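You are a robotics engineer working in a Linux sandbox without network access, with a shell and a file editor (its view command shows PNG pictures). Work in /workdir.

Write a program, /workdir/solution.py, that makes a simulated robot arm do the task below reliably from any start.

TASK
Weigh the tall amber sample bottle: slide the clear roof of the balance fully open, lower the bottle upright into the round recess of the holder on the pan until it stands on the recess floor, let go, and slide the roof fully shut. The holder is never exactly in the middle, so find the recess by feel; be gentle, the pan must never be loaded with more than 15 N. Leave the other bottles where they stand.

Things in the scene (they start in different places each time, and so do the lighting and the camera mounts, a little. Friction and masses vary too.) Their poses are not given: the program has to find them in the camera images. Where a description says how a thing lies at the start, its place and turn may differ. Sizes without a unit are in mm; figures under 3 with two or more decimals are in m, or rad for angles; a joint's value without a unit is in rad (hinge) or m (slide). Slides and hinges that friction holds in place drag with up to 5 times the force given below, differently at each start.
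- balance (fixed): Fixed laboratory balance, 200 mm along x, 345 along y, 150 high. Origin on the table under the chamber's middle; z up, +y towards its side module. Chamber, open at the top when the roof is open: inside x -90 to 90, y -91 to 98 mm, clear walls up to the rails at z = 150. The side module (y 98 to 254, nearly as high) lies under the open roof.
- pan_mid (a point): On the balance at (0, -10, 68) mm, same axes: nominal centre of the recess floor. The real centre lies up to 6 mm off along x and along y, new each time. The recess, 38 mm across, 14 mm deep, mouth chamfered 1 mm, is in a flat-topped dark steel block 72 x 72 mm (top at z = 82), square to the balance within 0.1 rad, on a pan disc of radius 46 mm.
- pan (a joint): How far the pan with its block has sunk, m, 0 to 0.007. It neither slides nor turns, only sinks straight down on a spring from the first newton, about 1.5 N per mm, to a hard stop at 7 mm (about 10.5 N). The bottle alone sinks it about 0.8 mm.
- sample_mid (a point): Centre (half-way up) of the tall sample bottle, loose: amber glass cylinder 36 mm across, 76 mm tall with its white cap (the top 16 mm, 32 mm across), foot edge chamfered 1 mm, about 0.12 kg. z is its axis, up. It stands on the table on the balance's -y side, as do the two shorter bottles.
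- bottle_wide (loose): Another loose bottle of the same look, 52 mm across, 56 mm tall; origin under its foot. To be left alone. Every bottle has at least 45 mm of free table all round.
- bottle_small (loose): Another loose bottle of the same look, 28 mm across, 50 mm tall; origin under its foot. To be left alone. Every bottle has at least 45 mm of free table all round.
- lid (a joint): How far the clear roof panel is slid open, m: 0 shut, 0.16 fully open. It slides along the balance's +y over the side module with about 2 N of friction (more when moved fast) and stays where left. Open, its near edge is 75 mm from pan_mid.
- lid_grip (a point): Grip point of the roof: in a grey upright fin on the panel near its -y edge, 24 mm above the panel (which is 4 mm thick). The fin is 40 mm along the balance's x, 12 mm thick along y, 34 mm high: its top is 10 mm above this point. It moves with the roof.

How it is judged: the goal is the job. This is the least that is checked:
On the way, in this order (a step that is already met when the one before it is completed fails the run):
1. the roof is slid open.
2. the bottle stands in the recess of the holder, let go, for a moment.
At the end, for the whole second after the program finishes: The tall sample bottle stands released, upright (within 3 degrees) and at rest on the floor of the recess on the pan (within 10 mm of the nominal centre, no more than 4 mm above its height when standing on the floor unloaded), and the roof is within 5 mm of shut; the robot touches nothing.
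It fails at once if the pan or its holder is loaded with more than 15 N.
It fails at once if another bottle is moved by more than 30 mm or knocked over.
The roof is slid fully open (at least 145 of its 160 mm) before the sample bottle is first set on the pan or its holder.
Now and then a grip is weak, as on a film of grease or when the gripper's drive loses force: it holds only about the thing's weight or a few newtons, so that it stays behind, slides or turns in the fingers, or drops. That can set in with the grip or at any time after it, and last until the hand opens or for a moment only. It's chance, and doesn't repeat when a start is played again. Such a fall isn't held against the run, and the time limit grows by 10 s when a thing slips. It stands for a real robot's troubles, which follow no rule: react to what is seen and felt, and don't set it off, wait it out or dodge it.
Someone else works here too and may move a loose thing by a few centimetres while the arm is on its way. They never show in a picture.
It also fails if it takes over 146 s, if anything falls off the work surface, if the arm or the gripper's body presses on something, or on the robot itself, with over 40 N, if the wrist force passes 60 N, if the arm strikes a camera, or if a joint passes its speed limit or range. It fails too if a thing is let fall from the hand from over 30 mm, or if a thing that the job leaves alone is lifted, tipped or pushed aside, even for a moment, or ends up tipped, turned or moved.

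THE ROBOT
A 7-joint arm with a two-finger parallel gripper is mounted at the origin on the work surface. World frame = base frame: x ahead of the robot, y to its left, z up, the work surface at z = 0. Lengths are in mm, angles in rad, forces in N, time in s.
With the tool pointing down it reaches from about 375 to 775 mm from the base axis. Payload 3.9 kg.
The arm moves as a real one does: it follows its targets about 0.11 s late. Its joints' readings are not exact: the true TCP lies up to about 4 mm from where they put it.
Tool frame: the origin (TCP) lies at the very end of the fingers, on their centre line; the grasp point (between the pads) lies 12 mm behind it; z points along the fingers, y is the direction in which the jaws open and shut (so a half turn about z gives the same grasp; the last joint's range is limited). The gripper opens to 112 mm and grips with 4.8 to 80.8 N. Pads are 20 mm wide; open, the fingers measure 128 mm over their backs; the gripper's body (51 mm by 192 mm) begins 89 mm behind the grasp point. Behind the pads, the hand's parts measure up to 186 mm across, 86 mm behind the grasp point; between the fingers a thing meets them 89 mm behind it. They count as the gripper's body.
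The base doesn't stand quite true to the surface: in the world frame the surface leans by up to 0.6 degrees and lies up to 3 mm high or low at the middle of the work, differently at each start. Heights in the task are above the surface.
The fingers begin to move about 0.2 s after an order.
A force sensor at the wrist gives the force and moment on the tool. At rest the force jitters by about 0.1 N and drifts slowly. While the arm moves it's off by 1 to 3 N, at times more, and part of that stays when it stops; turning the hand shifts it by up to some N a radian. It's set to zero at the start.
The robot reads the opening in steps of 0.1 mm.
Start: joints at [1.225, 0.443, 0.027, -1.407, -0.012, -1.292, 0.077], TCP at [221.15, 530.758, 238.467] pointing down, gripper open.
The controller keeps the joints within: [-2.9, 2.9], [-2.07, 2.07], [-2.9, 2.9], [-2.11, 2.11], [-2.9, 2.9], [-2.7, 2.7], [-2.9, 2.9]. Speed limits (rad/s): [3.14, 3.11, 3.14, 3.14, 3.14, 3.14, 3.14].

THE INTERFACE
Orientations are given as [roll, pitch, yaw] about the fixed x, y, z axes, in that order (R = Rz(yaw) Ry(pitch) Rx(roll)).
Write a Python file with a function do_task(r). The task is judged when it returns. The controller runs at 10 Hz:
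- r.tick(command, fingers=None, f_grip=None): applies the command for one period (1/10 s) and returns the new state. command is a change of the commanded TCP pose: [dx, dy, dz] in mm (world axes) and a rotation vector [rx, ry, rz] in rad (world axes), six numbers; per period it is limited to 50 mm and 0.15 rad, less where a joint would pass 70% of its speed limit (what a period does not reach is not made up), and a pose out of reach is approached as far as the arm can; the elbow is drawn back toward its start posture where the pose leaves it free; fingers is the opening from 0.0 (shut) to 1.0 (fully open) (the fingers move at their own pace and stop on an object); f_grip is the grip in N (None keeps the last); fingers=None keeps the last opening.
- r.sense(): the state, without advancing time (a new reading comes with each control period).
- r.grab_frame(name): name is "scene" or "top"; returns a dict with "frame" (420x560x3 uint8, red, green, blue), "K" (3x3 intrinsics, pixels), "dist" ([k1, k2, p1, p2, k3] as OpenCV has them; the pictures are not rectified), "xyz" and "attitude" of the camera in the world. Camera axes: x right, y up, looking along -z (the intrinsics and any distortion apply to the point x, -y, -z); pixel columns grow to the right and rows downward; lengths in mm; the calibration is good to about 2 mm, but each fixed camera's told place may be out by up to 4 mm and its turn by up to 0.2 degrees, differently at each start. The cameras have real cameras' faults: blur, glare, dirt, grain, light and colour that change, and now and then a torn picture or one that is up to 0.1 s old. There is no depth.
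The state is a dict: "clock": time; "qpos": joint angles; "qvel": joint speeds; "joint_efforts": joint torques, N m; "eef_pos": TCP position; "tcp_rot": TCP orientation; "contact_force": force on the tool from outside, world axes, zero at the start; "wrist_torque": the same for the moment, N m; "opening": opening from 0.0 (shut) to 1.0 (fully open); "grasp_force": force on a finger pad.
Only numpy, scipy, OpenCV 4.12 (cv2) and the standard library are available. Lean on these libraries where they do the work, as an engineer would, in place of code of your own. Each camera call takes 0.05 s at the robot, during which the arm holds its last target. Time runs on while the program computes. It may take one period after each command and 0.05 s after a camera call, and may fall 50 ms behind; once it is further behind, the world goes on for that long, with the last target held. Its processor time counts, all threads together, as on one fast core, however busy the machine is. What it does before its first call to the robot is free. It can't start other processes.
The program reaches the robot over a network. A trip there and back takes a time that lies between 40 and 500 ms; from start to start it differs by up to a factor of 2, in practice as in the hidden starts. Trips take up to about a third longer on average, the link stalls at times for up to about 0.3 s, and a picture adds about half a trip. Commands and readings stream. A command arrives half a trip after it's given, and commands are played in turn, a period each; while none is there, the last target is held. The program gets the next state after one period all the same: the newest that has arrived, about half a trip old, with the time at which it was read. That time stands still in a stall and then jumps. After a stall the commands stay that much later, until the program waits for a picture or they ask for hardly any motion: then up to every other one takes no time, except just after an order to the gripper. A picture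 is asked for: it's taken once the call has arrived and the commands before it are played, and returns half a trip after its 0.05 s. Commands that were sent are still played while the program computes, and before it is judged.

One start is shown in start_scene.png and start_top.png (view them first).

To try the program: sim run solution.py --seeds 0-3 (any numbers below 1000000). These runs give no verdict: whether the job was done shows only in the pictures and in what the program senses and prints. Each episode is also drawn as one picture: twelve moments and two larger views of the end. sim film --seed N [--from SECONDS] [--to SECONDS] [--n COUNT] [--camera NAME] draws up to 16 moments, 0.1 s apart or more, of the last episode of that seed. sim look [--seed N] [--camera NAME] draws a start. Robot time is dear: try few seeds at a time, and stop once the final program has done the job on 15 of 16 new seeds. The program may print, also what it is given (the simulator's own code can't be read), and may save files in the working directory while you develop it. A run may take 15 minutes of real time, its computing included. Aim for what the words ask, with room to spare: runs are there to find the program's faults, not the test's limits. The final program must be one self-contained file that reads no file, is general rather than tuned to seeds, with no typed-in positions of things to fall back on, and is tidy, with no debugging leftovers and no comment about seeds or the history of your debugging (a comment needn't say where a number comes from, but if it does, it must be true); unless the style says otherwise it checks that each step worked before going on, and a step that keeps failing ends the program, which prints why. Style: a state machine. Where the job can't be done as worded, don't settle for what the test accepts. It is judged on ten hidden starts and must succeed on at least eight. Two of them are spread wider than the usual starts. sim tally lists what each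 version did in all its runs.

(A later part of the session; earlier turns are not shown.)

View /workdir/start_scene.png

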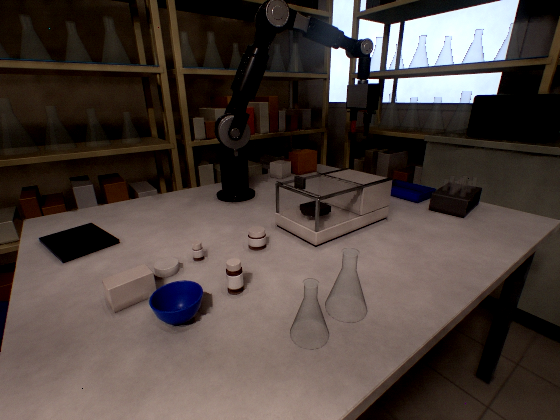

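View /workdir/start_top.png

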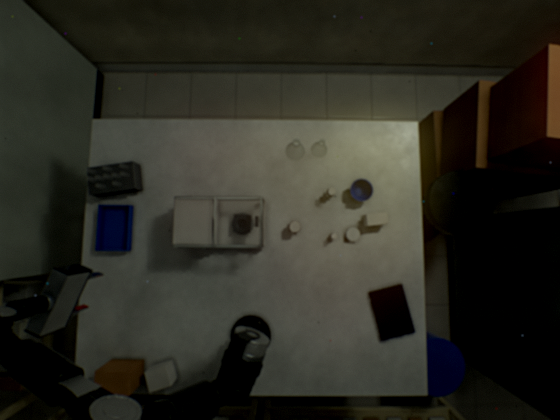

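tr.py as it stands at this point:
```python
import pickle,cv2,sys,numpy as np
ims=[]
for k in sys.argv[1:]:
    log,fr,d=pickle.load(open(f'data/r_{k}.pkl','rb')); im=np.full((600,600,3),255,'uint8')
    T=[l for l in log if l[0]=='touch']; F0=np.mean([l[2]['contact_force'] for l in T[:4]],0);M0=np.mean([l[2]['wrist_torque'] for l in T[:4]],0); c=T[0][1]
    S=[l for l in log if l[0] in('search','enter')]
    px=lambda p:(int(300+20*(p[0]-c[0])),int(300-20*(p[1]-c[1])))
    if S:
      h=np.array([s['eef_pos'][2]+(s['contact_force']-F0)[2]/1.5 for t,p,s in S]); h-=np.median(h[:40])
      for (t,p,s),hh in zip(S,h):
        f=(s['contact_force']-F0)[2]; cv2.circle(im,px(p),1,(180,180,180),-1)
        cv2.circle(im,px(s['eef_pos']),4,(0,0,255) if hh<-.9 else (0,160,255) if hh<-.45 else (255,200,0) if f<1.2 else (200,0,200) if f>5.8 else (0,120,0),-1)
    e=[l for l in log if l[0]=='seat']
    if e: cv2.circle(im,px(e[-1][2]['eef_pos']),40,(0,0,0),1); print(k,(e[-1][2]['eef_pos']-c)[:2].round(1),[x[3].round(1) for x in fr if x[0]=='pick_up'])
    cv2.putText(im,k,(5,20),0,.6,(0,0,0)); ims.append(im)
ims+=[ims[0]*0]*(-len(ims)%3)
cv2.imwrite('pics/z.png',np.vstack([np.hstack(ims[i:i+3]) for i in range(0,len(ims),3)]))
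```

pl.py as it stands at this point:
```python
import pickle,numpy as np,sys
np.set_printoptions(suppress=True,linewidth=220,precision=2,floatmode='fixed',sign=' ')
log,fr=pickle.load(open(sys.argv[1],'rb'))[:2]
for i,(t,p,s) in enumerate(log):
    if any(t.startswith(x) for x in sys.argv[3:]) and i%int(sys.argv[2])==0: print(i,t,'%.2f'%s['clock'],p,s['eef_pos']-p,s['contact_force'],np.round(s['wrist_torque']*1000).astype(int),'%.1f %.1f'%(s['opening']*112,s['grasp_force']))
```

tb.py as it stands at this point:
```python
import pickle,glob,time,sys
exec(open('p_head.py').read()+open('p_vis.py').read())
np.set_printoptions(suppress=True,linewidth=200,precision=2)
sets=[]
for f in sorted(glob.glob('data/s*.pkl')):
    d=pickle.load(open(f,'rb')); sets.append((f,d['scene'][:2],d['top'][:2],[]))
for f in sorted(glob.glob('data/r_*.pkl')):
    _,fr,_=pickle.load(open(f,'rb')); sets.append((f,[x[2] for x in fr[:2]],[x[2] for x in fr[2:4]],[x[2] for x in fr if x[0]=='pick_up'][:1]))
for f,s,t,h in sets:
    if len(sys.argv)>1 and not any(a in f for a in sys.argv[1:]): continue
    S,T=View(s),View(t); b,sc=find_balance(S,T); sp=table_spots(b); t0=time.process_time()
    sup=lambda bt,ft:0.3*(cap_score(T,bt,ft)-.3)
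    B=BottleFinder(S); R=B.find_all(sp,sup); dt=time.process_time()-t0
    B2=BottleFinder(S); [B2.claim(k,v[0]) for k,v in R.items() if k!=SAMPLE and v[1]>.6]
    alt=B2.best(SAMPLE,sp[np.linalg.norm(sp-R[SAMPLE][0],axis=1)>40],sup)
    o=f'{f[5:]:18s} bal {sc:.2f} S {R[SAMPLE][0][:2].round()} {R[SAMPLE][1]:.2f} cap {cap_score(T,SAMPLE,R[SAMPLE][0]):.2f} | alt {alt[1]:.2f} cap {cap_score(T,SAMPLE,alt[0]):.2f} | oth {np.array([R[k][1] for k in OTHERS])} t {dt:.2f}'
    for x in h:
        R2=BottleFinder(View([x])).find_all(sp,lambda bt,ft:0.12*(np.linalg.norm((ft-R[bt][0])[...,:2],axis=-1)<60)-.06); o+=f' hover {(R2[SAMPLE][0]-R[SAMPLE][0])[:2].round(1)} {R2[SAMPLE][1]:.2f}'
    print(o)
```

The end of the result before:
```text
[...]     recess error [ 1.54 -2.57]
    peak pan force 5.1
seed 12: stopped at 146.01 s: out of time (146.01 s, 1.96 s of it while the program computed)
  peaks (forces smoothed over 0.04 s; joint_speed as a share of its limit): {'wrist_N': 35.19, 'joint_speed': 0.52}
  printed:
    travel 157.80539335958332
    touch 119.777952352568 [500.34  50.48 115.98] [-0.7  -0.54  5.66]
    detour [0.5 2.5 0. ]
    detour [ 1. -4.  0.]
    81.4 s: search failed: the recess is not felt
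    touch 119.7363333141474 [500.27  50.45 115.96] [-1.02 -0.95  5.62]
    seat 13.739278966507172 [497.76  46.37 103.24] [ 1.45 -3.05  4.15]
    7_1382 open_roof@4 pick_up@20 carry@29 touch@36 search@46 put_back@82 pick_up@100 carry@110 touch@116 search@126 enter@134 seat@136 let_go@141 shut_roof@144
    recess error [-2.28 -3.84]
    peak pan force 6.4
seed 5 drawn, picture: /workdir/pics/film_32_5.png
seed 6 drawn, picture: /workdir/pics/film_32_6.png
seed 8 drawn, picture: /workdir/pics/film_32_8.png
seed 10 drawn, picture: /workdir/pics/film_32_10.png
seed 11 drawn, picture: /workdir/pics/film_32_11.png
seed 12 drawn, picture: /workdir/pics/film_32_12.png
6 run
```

```bash
cd /workdir; python3 tr.py 7_1382 8951_945 201_928 2953_897 8951_777 201_706;  python3 pl.py data/r_7_1382.pkl 2 search enter seat | tail -76
```

View /workdir/pics/z.png

```text
7_1382 [-2.2 -3.9] [array([ 349.1, -289.1,  105. ]), array([ 349.1, -289.1,  105. ]), array([ 344.3, -288.3,  105. ])]
8951_945 [ 1.5 -2.6] [array([ 317.2, -396.6,  105. ])]
201_928 [-6.4  2.9] [array([ 684.8, -198. ,  105. ])]
2953_897 [-4.5  2.3] [array([ 556.8, -395.1,  105. ]), array([ 565.6, -381.6,  105. ]), array([ 565.6, -381.7,  105. ])]
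8951_777 [ 1.  -3.5] [array([ 317.2, -396.6,  105. ])]
201_706 [-6.2  3.5] [array([ 684.8, -198. ,  105. ])]
762 search 81.42 [ 489.05   55.15  117.66] [ 1.69  3.31  0.63] [ 0.05 -0.03  0.89] [ 37 -58  11] 35.1 40.0
1182 search 125.80 [ 500.01   50.22  117.29] [ 0.29  0.23 -1.36] [-0.99 -1.20  4.63] [-109  144   19] 35.1 40.0
1184 search 126.02 [ 500.11   51.02  117.29] [ 0.15 -0.56 -1.43] [-0.75 -1.20  4.68] [-136  106   22] 35.1 40.0
1186 search 126.18 [ 499.19   51.19  117.29] [ 1.08 -0.71 -1.45] [-0.59 -1.29  4.66] [-164   53    7] 35.1 40.0
1188 search 126.42 [ 498.45   50.62  117.29] [ 1.81 -0.16 -1.42] [-0.32 -1.35  4.66] [-158   -4   16] 35.1 40.0
1190 search 126.60 [ 498.18   49.74  117.29] [ 1.49  1.02 -1.42] [ 0.58 -0.99  4.59] [ -32 -282   10] 35.1 40.0
1192 search 126.83 [ 498.37   48.85  117.29] [ 0.51  2.65 -1.41] [ 0.21 -1.23  4.53] [-117 -171   -4] 35.1 40.0
1194 search 127.02 [ 498.93   48.12  117.29] [-0.10  3.36 -0.72] [-0.93 -0.08  3.32] [ 87  92   8] 35.1 40.0
1196 search 127.22 [ 499.72   47.68  117.29] [-0.50  3.58  0.79] [-0.70  0.01  1.00] [ 118   80    6] 35.1 40.0
1198 search 127.43 [ 500.62   47.54  117.29] [-1.90  3.35  0.88] [ 0.01 -0.19  0.84] [ 89 -82   1] 35.1 40.0
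1200 search 127.62 [ 501.52   47.72  117.29] [-2.85  3.00  0.81] [-0.25  0.45  1.10] [ 154    1   19] 35.1 40.0
1202 search 127.83 [ 502.31   48.16  117.29] [-3.48  0.73  0.82] [-0.27  0.24  0.91] [147  -6  16] 35.1 40.0
1204 search 128.01 [ 502.94   48.82  117.29] [-3.96 -1.11  0.86] [-0.93  0.07  0.54] [ 137   85   10] 35.1 40.0
1206 search 128.19 [ 503.35   49.62  117.29] [-2.32 -2.04  2.19] [-0.19 -0.58 -0.88] [ 24   6  17] 35.1 40.0
1208 search 128.42 [ 503.54   50.51  117.29] [-1.25 -2.73  1.47] [-0.55 -0.42  0.35] [  8  29  10] 35.1 40.0
1210 search 128.59 [ 503.49   51.41  117.29] [-0.56 -3.57  1.00] [-0.63 -0.23  1.02] [-3 26  3] 35.1 40.0
1212 search 128.82 [ 503.22   52.28  117.29] [ 0.31 -4.30  0.83] [-0.51 -0.34  1.30] [ 13  57   9] 35.1 40.0
1214 search 129.03 [ 502.75   53.05  117.29] [ 1.02 -5.02  0.78] [-0.46 -0.73  1.48] [-57  38  15] 35.1 40.0
1216 search 129.22 [ 502.12   53.70  117.29] [ 1.78 -4.02  0.69] [-0.26 -0.97  1.36] [-125  -47   12] 35.1 40.0
1218 search 129.42 [ 501.36   54.19  117.29] [ 2.34 -2.09  0.63] [-0.30 -0.68  1.61] [-94 -56   9] 35.1 40.0
1220 search 129.59 [ 500.51   54.50  117.29] [ 3.06 -1.15  0.63] [-0.42 -0.77  1.66] [-103  -47    4] 35.1 40.0
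1222 search 129.82 [ 499.62   54.63  117.29] [ 3.93 -0.52  0.68] [-0.19 -0.51  1.68] [-115  -40    2] 35.1 40.0
1224 search 129.99 [ 498.71   54.57  117.29] [ 3.90  0.08  0.23] [ 0.34 -0.32  2.24] [   7 -198   12] 35.1 40.0
1226 search 130.22 [ 497.84   54.33  117.29] [ 2.34  0.64 -1.04] [ 0.66 -0.19  3.63] [   8 -296    4] 35.1 40.0
1228 search 130.40 [ 497.03   53.93  117.29] [ 2.63  1.38 -0.28] [ 0.81 -0.59  3.06] [ -71 -194   -5] 35.1 40.0
1230 search 130.62 [ 496.32   53.38  117.29] [ 2.59  2.29  0.33] [ 0.41 -0.33  2.17] [ -11 -133   -1] 35.1 40.0
1232 search 130.82 [ 495.72   52.71  117.29] [ 2.45  3.02  0.43] [ 0.40 -0.37  1.84] [  33 -115   17] 35.1 40.0
1234 search 131.03 [ 495.25   51.93  117.29] [ 2.05  3.05  0.54] [ 0.11  0.26  1.80] [138 -16 -10] 35.1 40.0
1236 search 131.18 [ 494.92   51.09  117.29] [ 1.83  2.96  0.60] [ 0.23  0.25  1.27] [141 -16  -5] 35.1 40.0
1238 search 131.42 [ 494.75   50.20  117.29] [ 1.38  3.06  0.68] [ 0.43  0.39  1.45] [106 -30 -17] 35.1 40.0
1240 search 131.60 [ 494.74   49.30  117.29] [ 0.92  3.54  0.70] [ 0.26 -0.00  1.71] [ 89 -41   6] 35.1 40.0
1242 search 131.81 [ 494.88   48.41  117.29] [ 0.25  4.45  0.70] [ 0.54  0.11  1.52] [ 32 -60  -4] 35.1 40.0
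1244 search 132.03 [ 495.16   47.55  117.29] [-0.39  4.85  0.63] [ 0.01  0.34  1.30] [ 170   21    7] 35.1 40.0
1246 search 132.22 [ 495.58   46.75  117.29] [-0.81  3.65  0.62] [-0.33  0.17  1.52] [ 139   63    0] 35.1 40.0
1248 search 132.43 [ 496.13   46.03  117.29] [-1.26  2.96  0.63] [-0.25  0.48  1.23] [143  45  -8] 35.1 40.0
1250 search 132.62 [ 496.78   45.41  117.29] [-1.83  2.63  0.63] [-0.09  0.40  1.61] [127  63 -16] 35.1 40.0
1252 search 132.81 [ 497.52   44.89  117.29] [-2.48  2.30  0.62] [-0.46  0.37  1.52] [ 130   60    3] 35.1 40.0
1254 search 133.02 [ 498.33   44.50  117.29] [-3.27  1.85  0.63] [-0.20  0.48  1.62] [119  53  -3] 35.1 40.0
1256 search 133.22 [ 499.19   44.23  117.29] [-2.78  1.48  1.27] [ 1.26 -0.66  0.03] [ -47 -214    8] 35.1 40.0
1258 search 133.43 [ 500.08   44.09  117.29] [-1.74  1.14  2.27] [-0.17 -0.39 -1.16] [ 21  33   5] 35.1 40.0
1260 search 133.61 [ 500.98   44.09  117.29] [-1.87  0.67  1.38] [-0.45 -0.13 -0.97] [ 51  40   8] 35.1 40.0
1262 enter 133.82 [ 499.11   44.76  117.29] [-0.11 -0.53  0.72] [-1.37  1.00 -1.02] [ 305  306    2] 35.1 40.0
1264 enter 134.01 [ 499.11   44.76  117.29] [ 0.12 -0.85  0.52] [-3.04  2.27 -0.64] [ 676  798    6] 35.1 40.0
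1266 enter 134.22 [ 499.11   44.76  117.29] [ 0.34 -1.09  0.39] [-5.10  3.49 -0.47] [ 1025  1372    23] 35.1 40.0
1268 enter 134.41 [ 499.11   44.76  117.29] [ 0.29 -0.97  0.34] [-4.49  3.05 -0.43] [  891  1195    21] 35.1 40.0
1270 enter 134.61 [ 499.11   44.76  117.29] [ 0.34 -0.93  0.35] [-4.62  3.05 -0.51] [  890  1183    29] 35.1 40.0
1272 enter 134.82 [ 499.17   44.03  117.29] [ 0.22 -0.23  0.34] [-4.47  3.08 -0.38] [  891  1169     8] 35.1 40.0
1274 enter 135.03 [ 498.90   44.24  117.29] [ 0.51 -0.47  0.33] [-4.57  3.02 -0.40] [  894  1193    15] 35.1 40.0
1276 enter 135.22 [ 498.76   44.34  115.84] [ 0.64 -0.54  1.78] [-4.60  3.04 -0.34] [  885  1196    26] 35.1 40.0
1278 enter 135.43 [ 498.49   44.54  115.84] [ 0.93 -0.76  1.79] [-4.61  3.03 -0.24] [  899  1183     8] 35.1 40.0
1280 enter 135.62 [ 498.21   44.75  115.84] [ 1.22 -0.95  1.81] [-4.53  3.03 -0.35] [  888  1193    25] 35.1 40.0
1282 enter 135.81 [ 497.94   44.95  115.84] [ 1.47 -1.16  1.77] [-4.60  3.06 -0.50] [  889  1197    13] 35.1 40.0
1284 enter 136.01 [ 497.67   45.16  115.84] [ 1.74 -1.34  1.77] [-4.72  3.06 -0.46] [  897  1198    15] 35.1 40.0
1286 enter 136.22 [ 497.42   45.36  115.84] [ 1.75 -1.62  1.02] [-3.10  3.08 -0.65] [ 903  850    8] 35.1 40.0
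1288 seat 136.40 [ 497.24   45.55  115.76] [ 1.45 -1.99  0.09] [-1.84  2.89 -1.01] [ 804  516   10] 35.1 40.0
1290 seat 136.62 [ 497.14   45.72  114.96] [ 1.25 -2.00  0.30] [-0.34  1.50 -0.94] [ 493  102    8] 35.1 40.0
1292 seat 136.82 [ 497.13   45.80  114.16] [ 0.72 -1.35  1.10] [ 0.15 -0.53 -1.57] [16 -9 10] 35.1 40.0
1294 seat 137.03 [ 497.13   45.80  113.36] [ 0.53 -0.31  2.82] [-0.08 -0.21 -1.28] [27 -6 24] 35.1 40.0
1296 seat 137.22 [ 497.13   45.80  112.56] [ 0.24  0.07  3.42] [ 0.44 -0.79 -1.28] [-112 -111    4] 35.1 40.0
1298 seat 137.39 [ 497.13   45.80  111.76] [ 0.37  0.22  3.94] [ 0.14 -1.11 -1.28] [-135 -106   19] 35.1 40.0
1300 seat 137.62 [ 497.13   45.80  110.96] [ 0.59  0.48  4.44] [ 0.54 -0.92 -1.37] [-114 -110   16] 35.1 40.0
1302 seat 137.82 [ 497.13   45.80  110.16] [ 0.66  0.56  4.91] [ 0.18 -0.67 -1.40] [-68 -52  13] 35.1 40.0
1304 seat 138.01 [ 497.13   45.80  109.36] [ 0.76  0.55  5.10] [ 0.15 -0.31 -1.14] [-39 -44   5] 35.1 40.0
1306 seat 138.22 [ 497.13   45.80  108.56] [ 0.58  0.44  3.78] [ 0.80 -1.04 -1.12] [-173 -195   -2] 35.1 40.0
1308 seat 138.43 [ 497.14   45.79  107.76] [ 0.45  0.39  3.37] [ 1.14 -1.21 -0.95] [-245 -287    7] 35.1 40.0
1310 seat 138.62 [ 497.17   45.76  106.96] [ 0.38  0.38  3.31] [ 1.28 -1.21 -0.80] [-288 -333    7] 35.1 40.0
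1312 seat 138.78 [ 497.22   45.72  106.16] [ 0.29  0.40  3.45] [ 1.04 -1.50 -0.83] [-329 -354   15] 35.1 40.0
1314 seat 139.03 [ 497.28   45.66  105.36] [ 0.20  0.39  3.26] [ 1.17 -1.57 -1.04] [-352 -376    0] 35.1 40.0
1316 seat 139.22 [ 497.34   45.61  104.56] [ 0.13  0.41  3.30] [ 1.37 -1.58 -0.90] [-351 -378    4] 35.1 40.0
1318 seat 139.43 [ 497.40   45.55  103.76] [ 0.08  0.47  3.23] [ 1.31 -1.27 -0.83] [-319 -344   10] 35.1 40.0
1320 seat 139.62 [ 497.46   45.50  102.96] [ 0.14  0.74  3.25] [ 1.46 -1.95 -0.80] [-452 -432   12] 35.1 40.0
1322 seat 139.82 [ 497.54   45.42  102.56] [ 0.18  0.90  2.90] [ 1.80 -2.04 -0.37] [-481 -476   12] 35.1 40.0
1324 seat 140.03 [ 497.62   45.33  102.56] [ 0.10  1.03  2.16] [ 1.80 -2.26  0.77] [-566 -435   -9] 35.1 40.0
1326 seat 140.20 [ 497.71   45.22  102.56] [ 0.01  1.14  1.44] [ 1.58 -2.73  1.60] [-605 -398   16] 35.1 40.0
1328 seat 140.42 [ 497.79   45.10  102.56] [-0.03  1.30  0.76] [ 1.37 -2.91  2.92] [-661 -378   15] 35.1 40.0
1330 seat 140.61 [ 497.87   44.97  102.56] [-0.10  1.40  0.68] [ 1.42 -3.31  3.00] [-707 -376   33] 35.1 40.0
```

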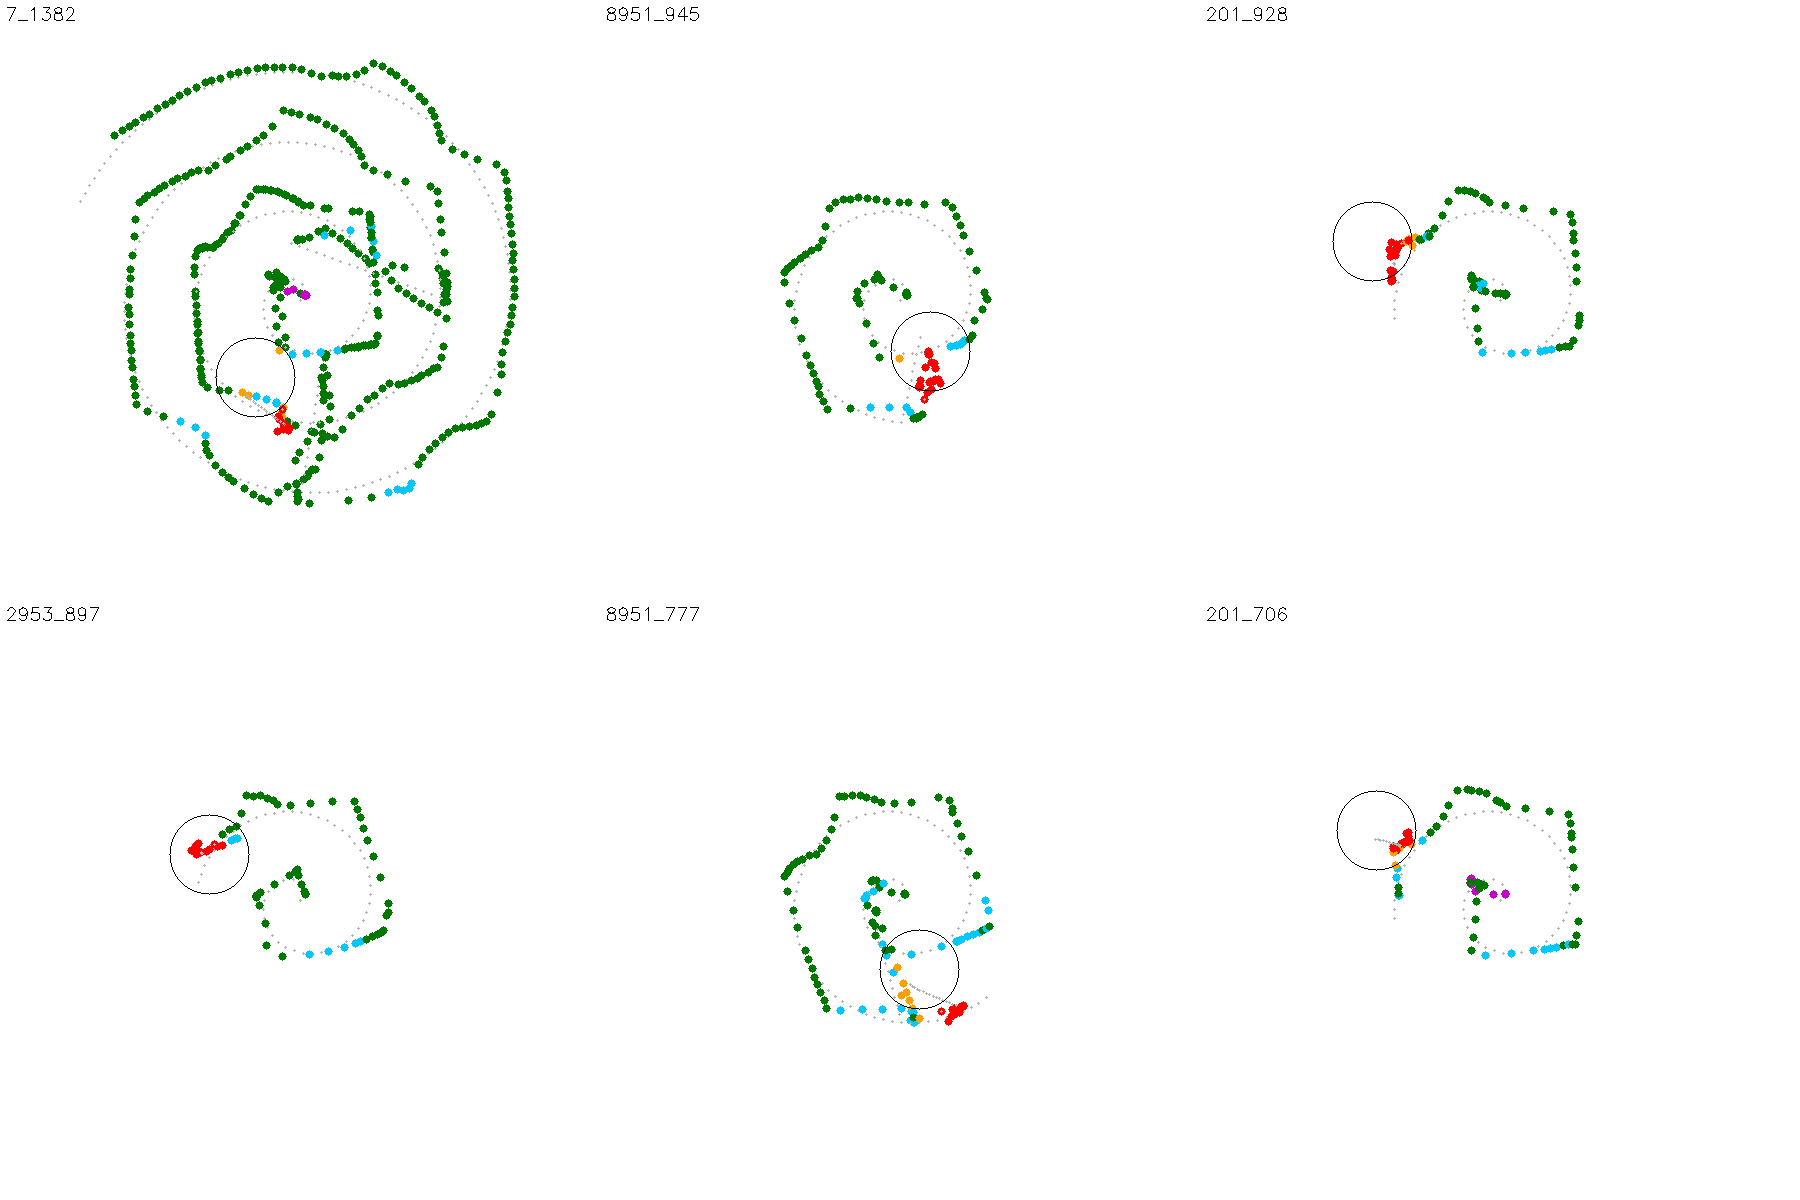

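```bash
cd /workdir; cat > ev.py <<'E'
import pickle,glob
exec(open('p_head.py').read()+open('p_vis.py').read())
np.set_printoptions(suppress=True,linewidth=200,precision=1)
seen={};H=[]
for f in sorted(glob.glob('data/r_*.pkl')):
    log,fr,_=pickle.load(open(f,'rb'))
    T=[l for l in log if l[0]=='touch']
    if not T: continue
    F0=np.mean([l[2]['contact_force'] for l in T[:4]],0)
    S=[l[2] for l in log if l[0]=='search'][:330]
    if len(S)>60:
        h=np.array([s['eef_pos'][2]+(s['contact_force']-F0)[2]/1.5 for s in S[:-12]]); h-=np.median(h); print(f,len(h),np.round(np.sort(h)[:8],2).tolist(),np.round(np.percentile(h,[5,50]),2))
    e=[l for l in log if l[0]=='let_go']
    if e: seen[f.split('_')[1]]=(fr,e[0][2]['eef_pos'],[l[2]['eef_pos'] for l in log if l[0]=='open_roof' and l[2]['grasp_force']>5][-3])
def sc(view,image,pose,upper):
    at,n,w=box_outline(view,pose,(BLOCK_TOP-10)*UP,BLOCK_HALF)
    st=np.tanh((pick(image,at+.8*n)-pick(image,at-.8*n))/.7).mean(0)
    return st@(w*(n[:,1]<.5 if upper else 1))
R={}
for k,(fr,e,stop) in seen.items():
    S,T=View([x[2] for x in fr[:2]]),View([x[2] for x in fr[2:4]]); b,_=find_balance(S,T); I=[v.blurred(.6) for v in(S,T)]
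    loc=lambda p:Rotation.from_euler('z',-b[3]).apply(p-b[:3])[:2]
    tru=loc(e)-PAN_MID[:2]
    def fit(ws,wt,up,dz):
        def score(p):
            pose=np.array([*place(b,PAN_MID*LEVEL+[p[0],p[1],0])[0],b[3]+.03*p[2]])
            return ws*sc(S,I[0],pose+[0,0,p[3]*dz,0],up)+wt*sc(T,I[1],pose,0)-5e-4*p@p
        return np.clip(polish(score,max(grid([-4.,0,4],[-4.,0,4],[0.],[0.]),key=score),[2,2,1,1])[0][:2],-6,6)
    for n,v in dict(nom=0,joint=fit(1,1,0,0),top=fit(0,1,0,0),up=fit(1,1,1,0),dz=fit(1,1,0,2),updz=fit(1,1,1,2),stop=np.r_[0,loc(stop)[1]-80]).items(): R.setdefault(n,[]).append(tru-v)
    R.setdefault('stopy',[]).append(np.r_[0,loc(stop)[1]-80])
for n,v in R.items(): v=np.array(v); print(n,v.mean(0),v.std(0),np.abs(v).max(0))
for n in('joint','top','up','dz','updz'): print(n,'+stop',(np.array(R[n])-R['stopy']).mean(0),(np.array(R[n])-R['stopy']).std(0))
E
python3 ev.py
```

```text
data/r_118_655.pkl 70 [-0.27, -0.26, -0.26, -0.25, -0.24, -0.24, -0.22, -0.15] [-0.2 -0. ]
data/r_1478_758.pkl 129 [-0.25, -0.24, -0.22, -0.21, -0.2, -0.18, -0.18, -0.18] [-0.2  0. ]
data/r_148_1299.pkl 294 [-0.42, -0.42, -0.41, -0.4, -0.36, -0.36, -0.36, -0.35] [-0.3 -0. ]
data/r_201_928.pkl 67 [-0.33, -0.22, -0.14, -0.14, -0.13, -0.13, -0.11, -0.11] [-0.1  0. ]
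data/r_7_1382.pkl 318 [-0.79, -0.67, -0.67, -0.59, -0.4, -0.35, -0.31, -0.25] [-0.2 -0. ]
data/r_8951_777.pkl 100 [-0.56, -0.39, -0.34, -0.32, -0.29, -0.28, -0.28, -0.26] [-0.3  0. ]
data/r_8951_945.pkl 76 [-0.84, -0.48, -0.41, -0.34, -0.33, -0.22, -0.21, -0.17] [-0.3  0. ]
data/r_9610_690.pkl 62 [-0.39, -0.27, -0.16, -0.16, -0.15, -0.13, -0.13, -0.12] [-0.2  0. ]
nom [-1.8 -2.1] [3.4 3.5] [6.  8.8]
joint [-2.7  0.3] [2.4 2.7] [6.9 5.4]
top [-2.6 -0.6] [2.6 3.9] [7.4 8. ]
up [-2.4  0.2] [2.  3.1] [6.4 5.4]
dz [-1.9 -0.3] [1.6 3. ] [4.9 5.9]
updz [-1.9 -0.3] [1.8 3.2] [5.1 6.2]
stop [-1.8  0.4] [3.4 2.9] [6.  5.5]
stopy [ 0.  -2.5] [0.  2.9] [0.  8.7]
joint +stop [-2.7  2.7] [2.4 2.4]
top +stop [-2.6  1.9] [2.6 3.6]
up +stop [-2.4  2.7] [2.  3.1]
dz +stop [-1.9  2.2] [1.6 3.3]
updz +stop [-1.9  2.2] [1.8 3.3]
```

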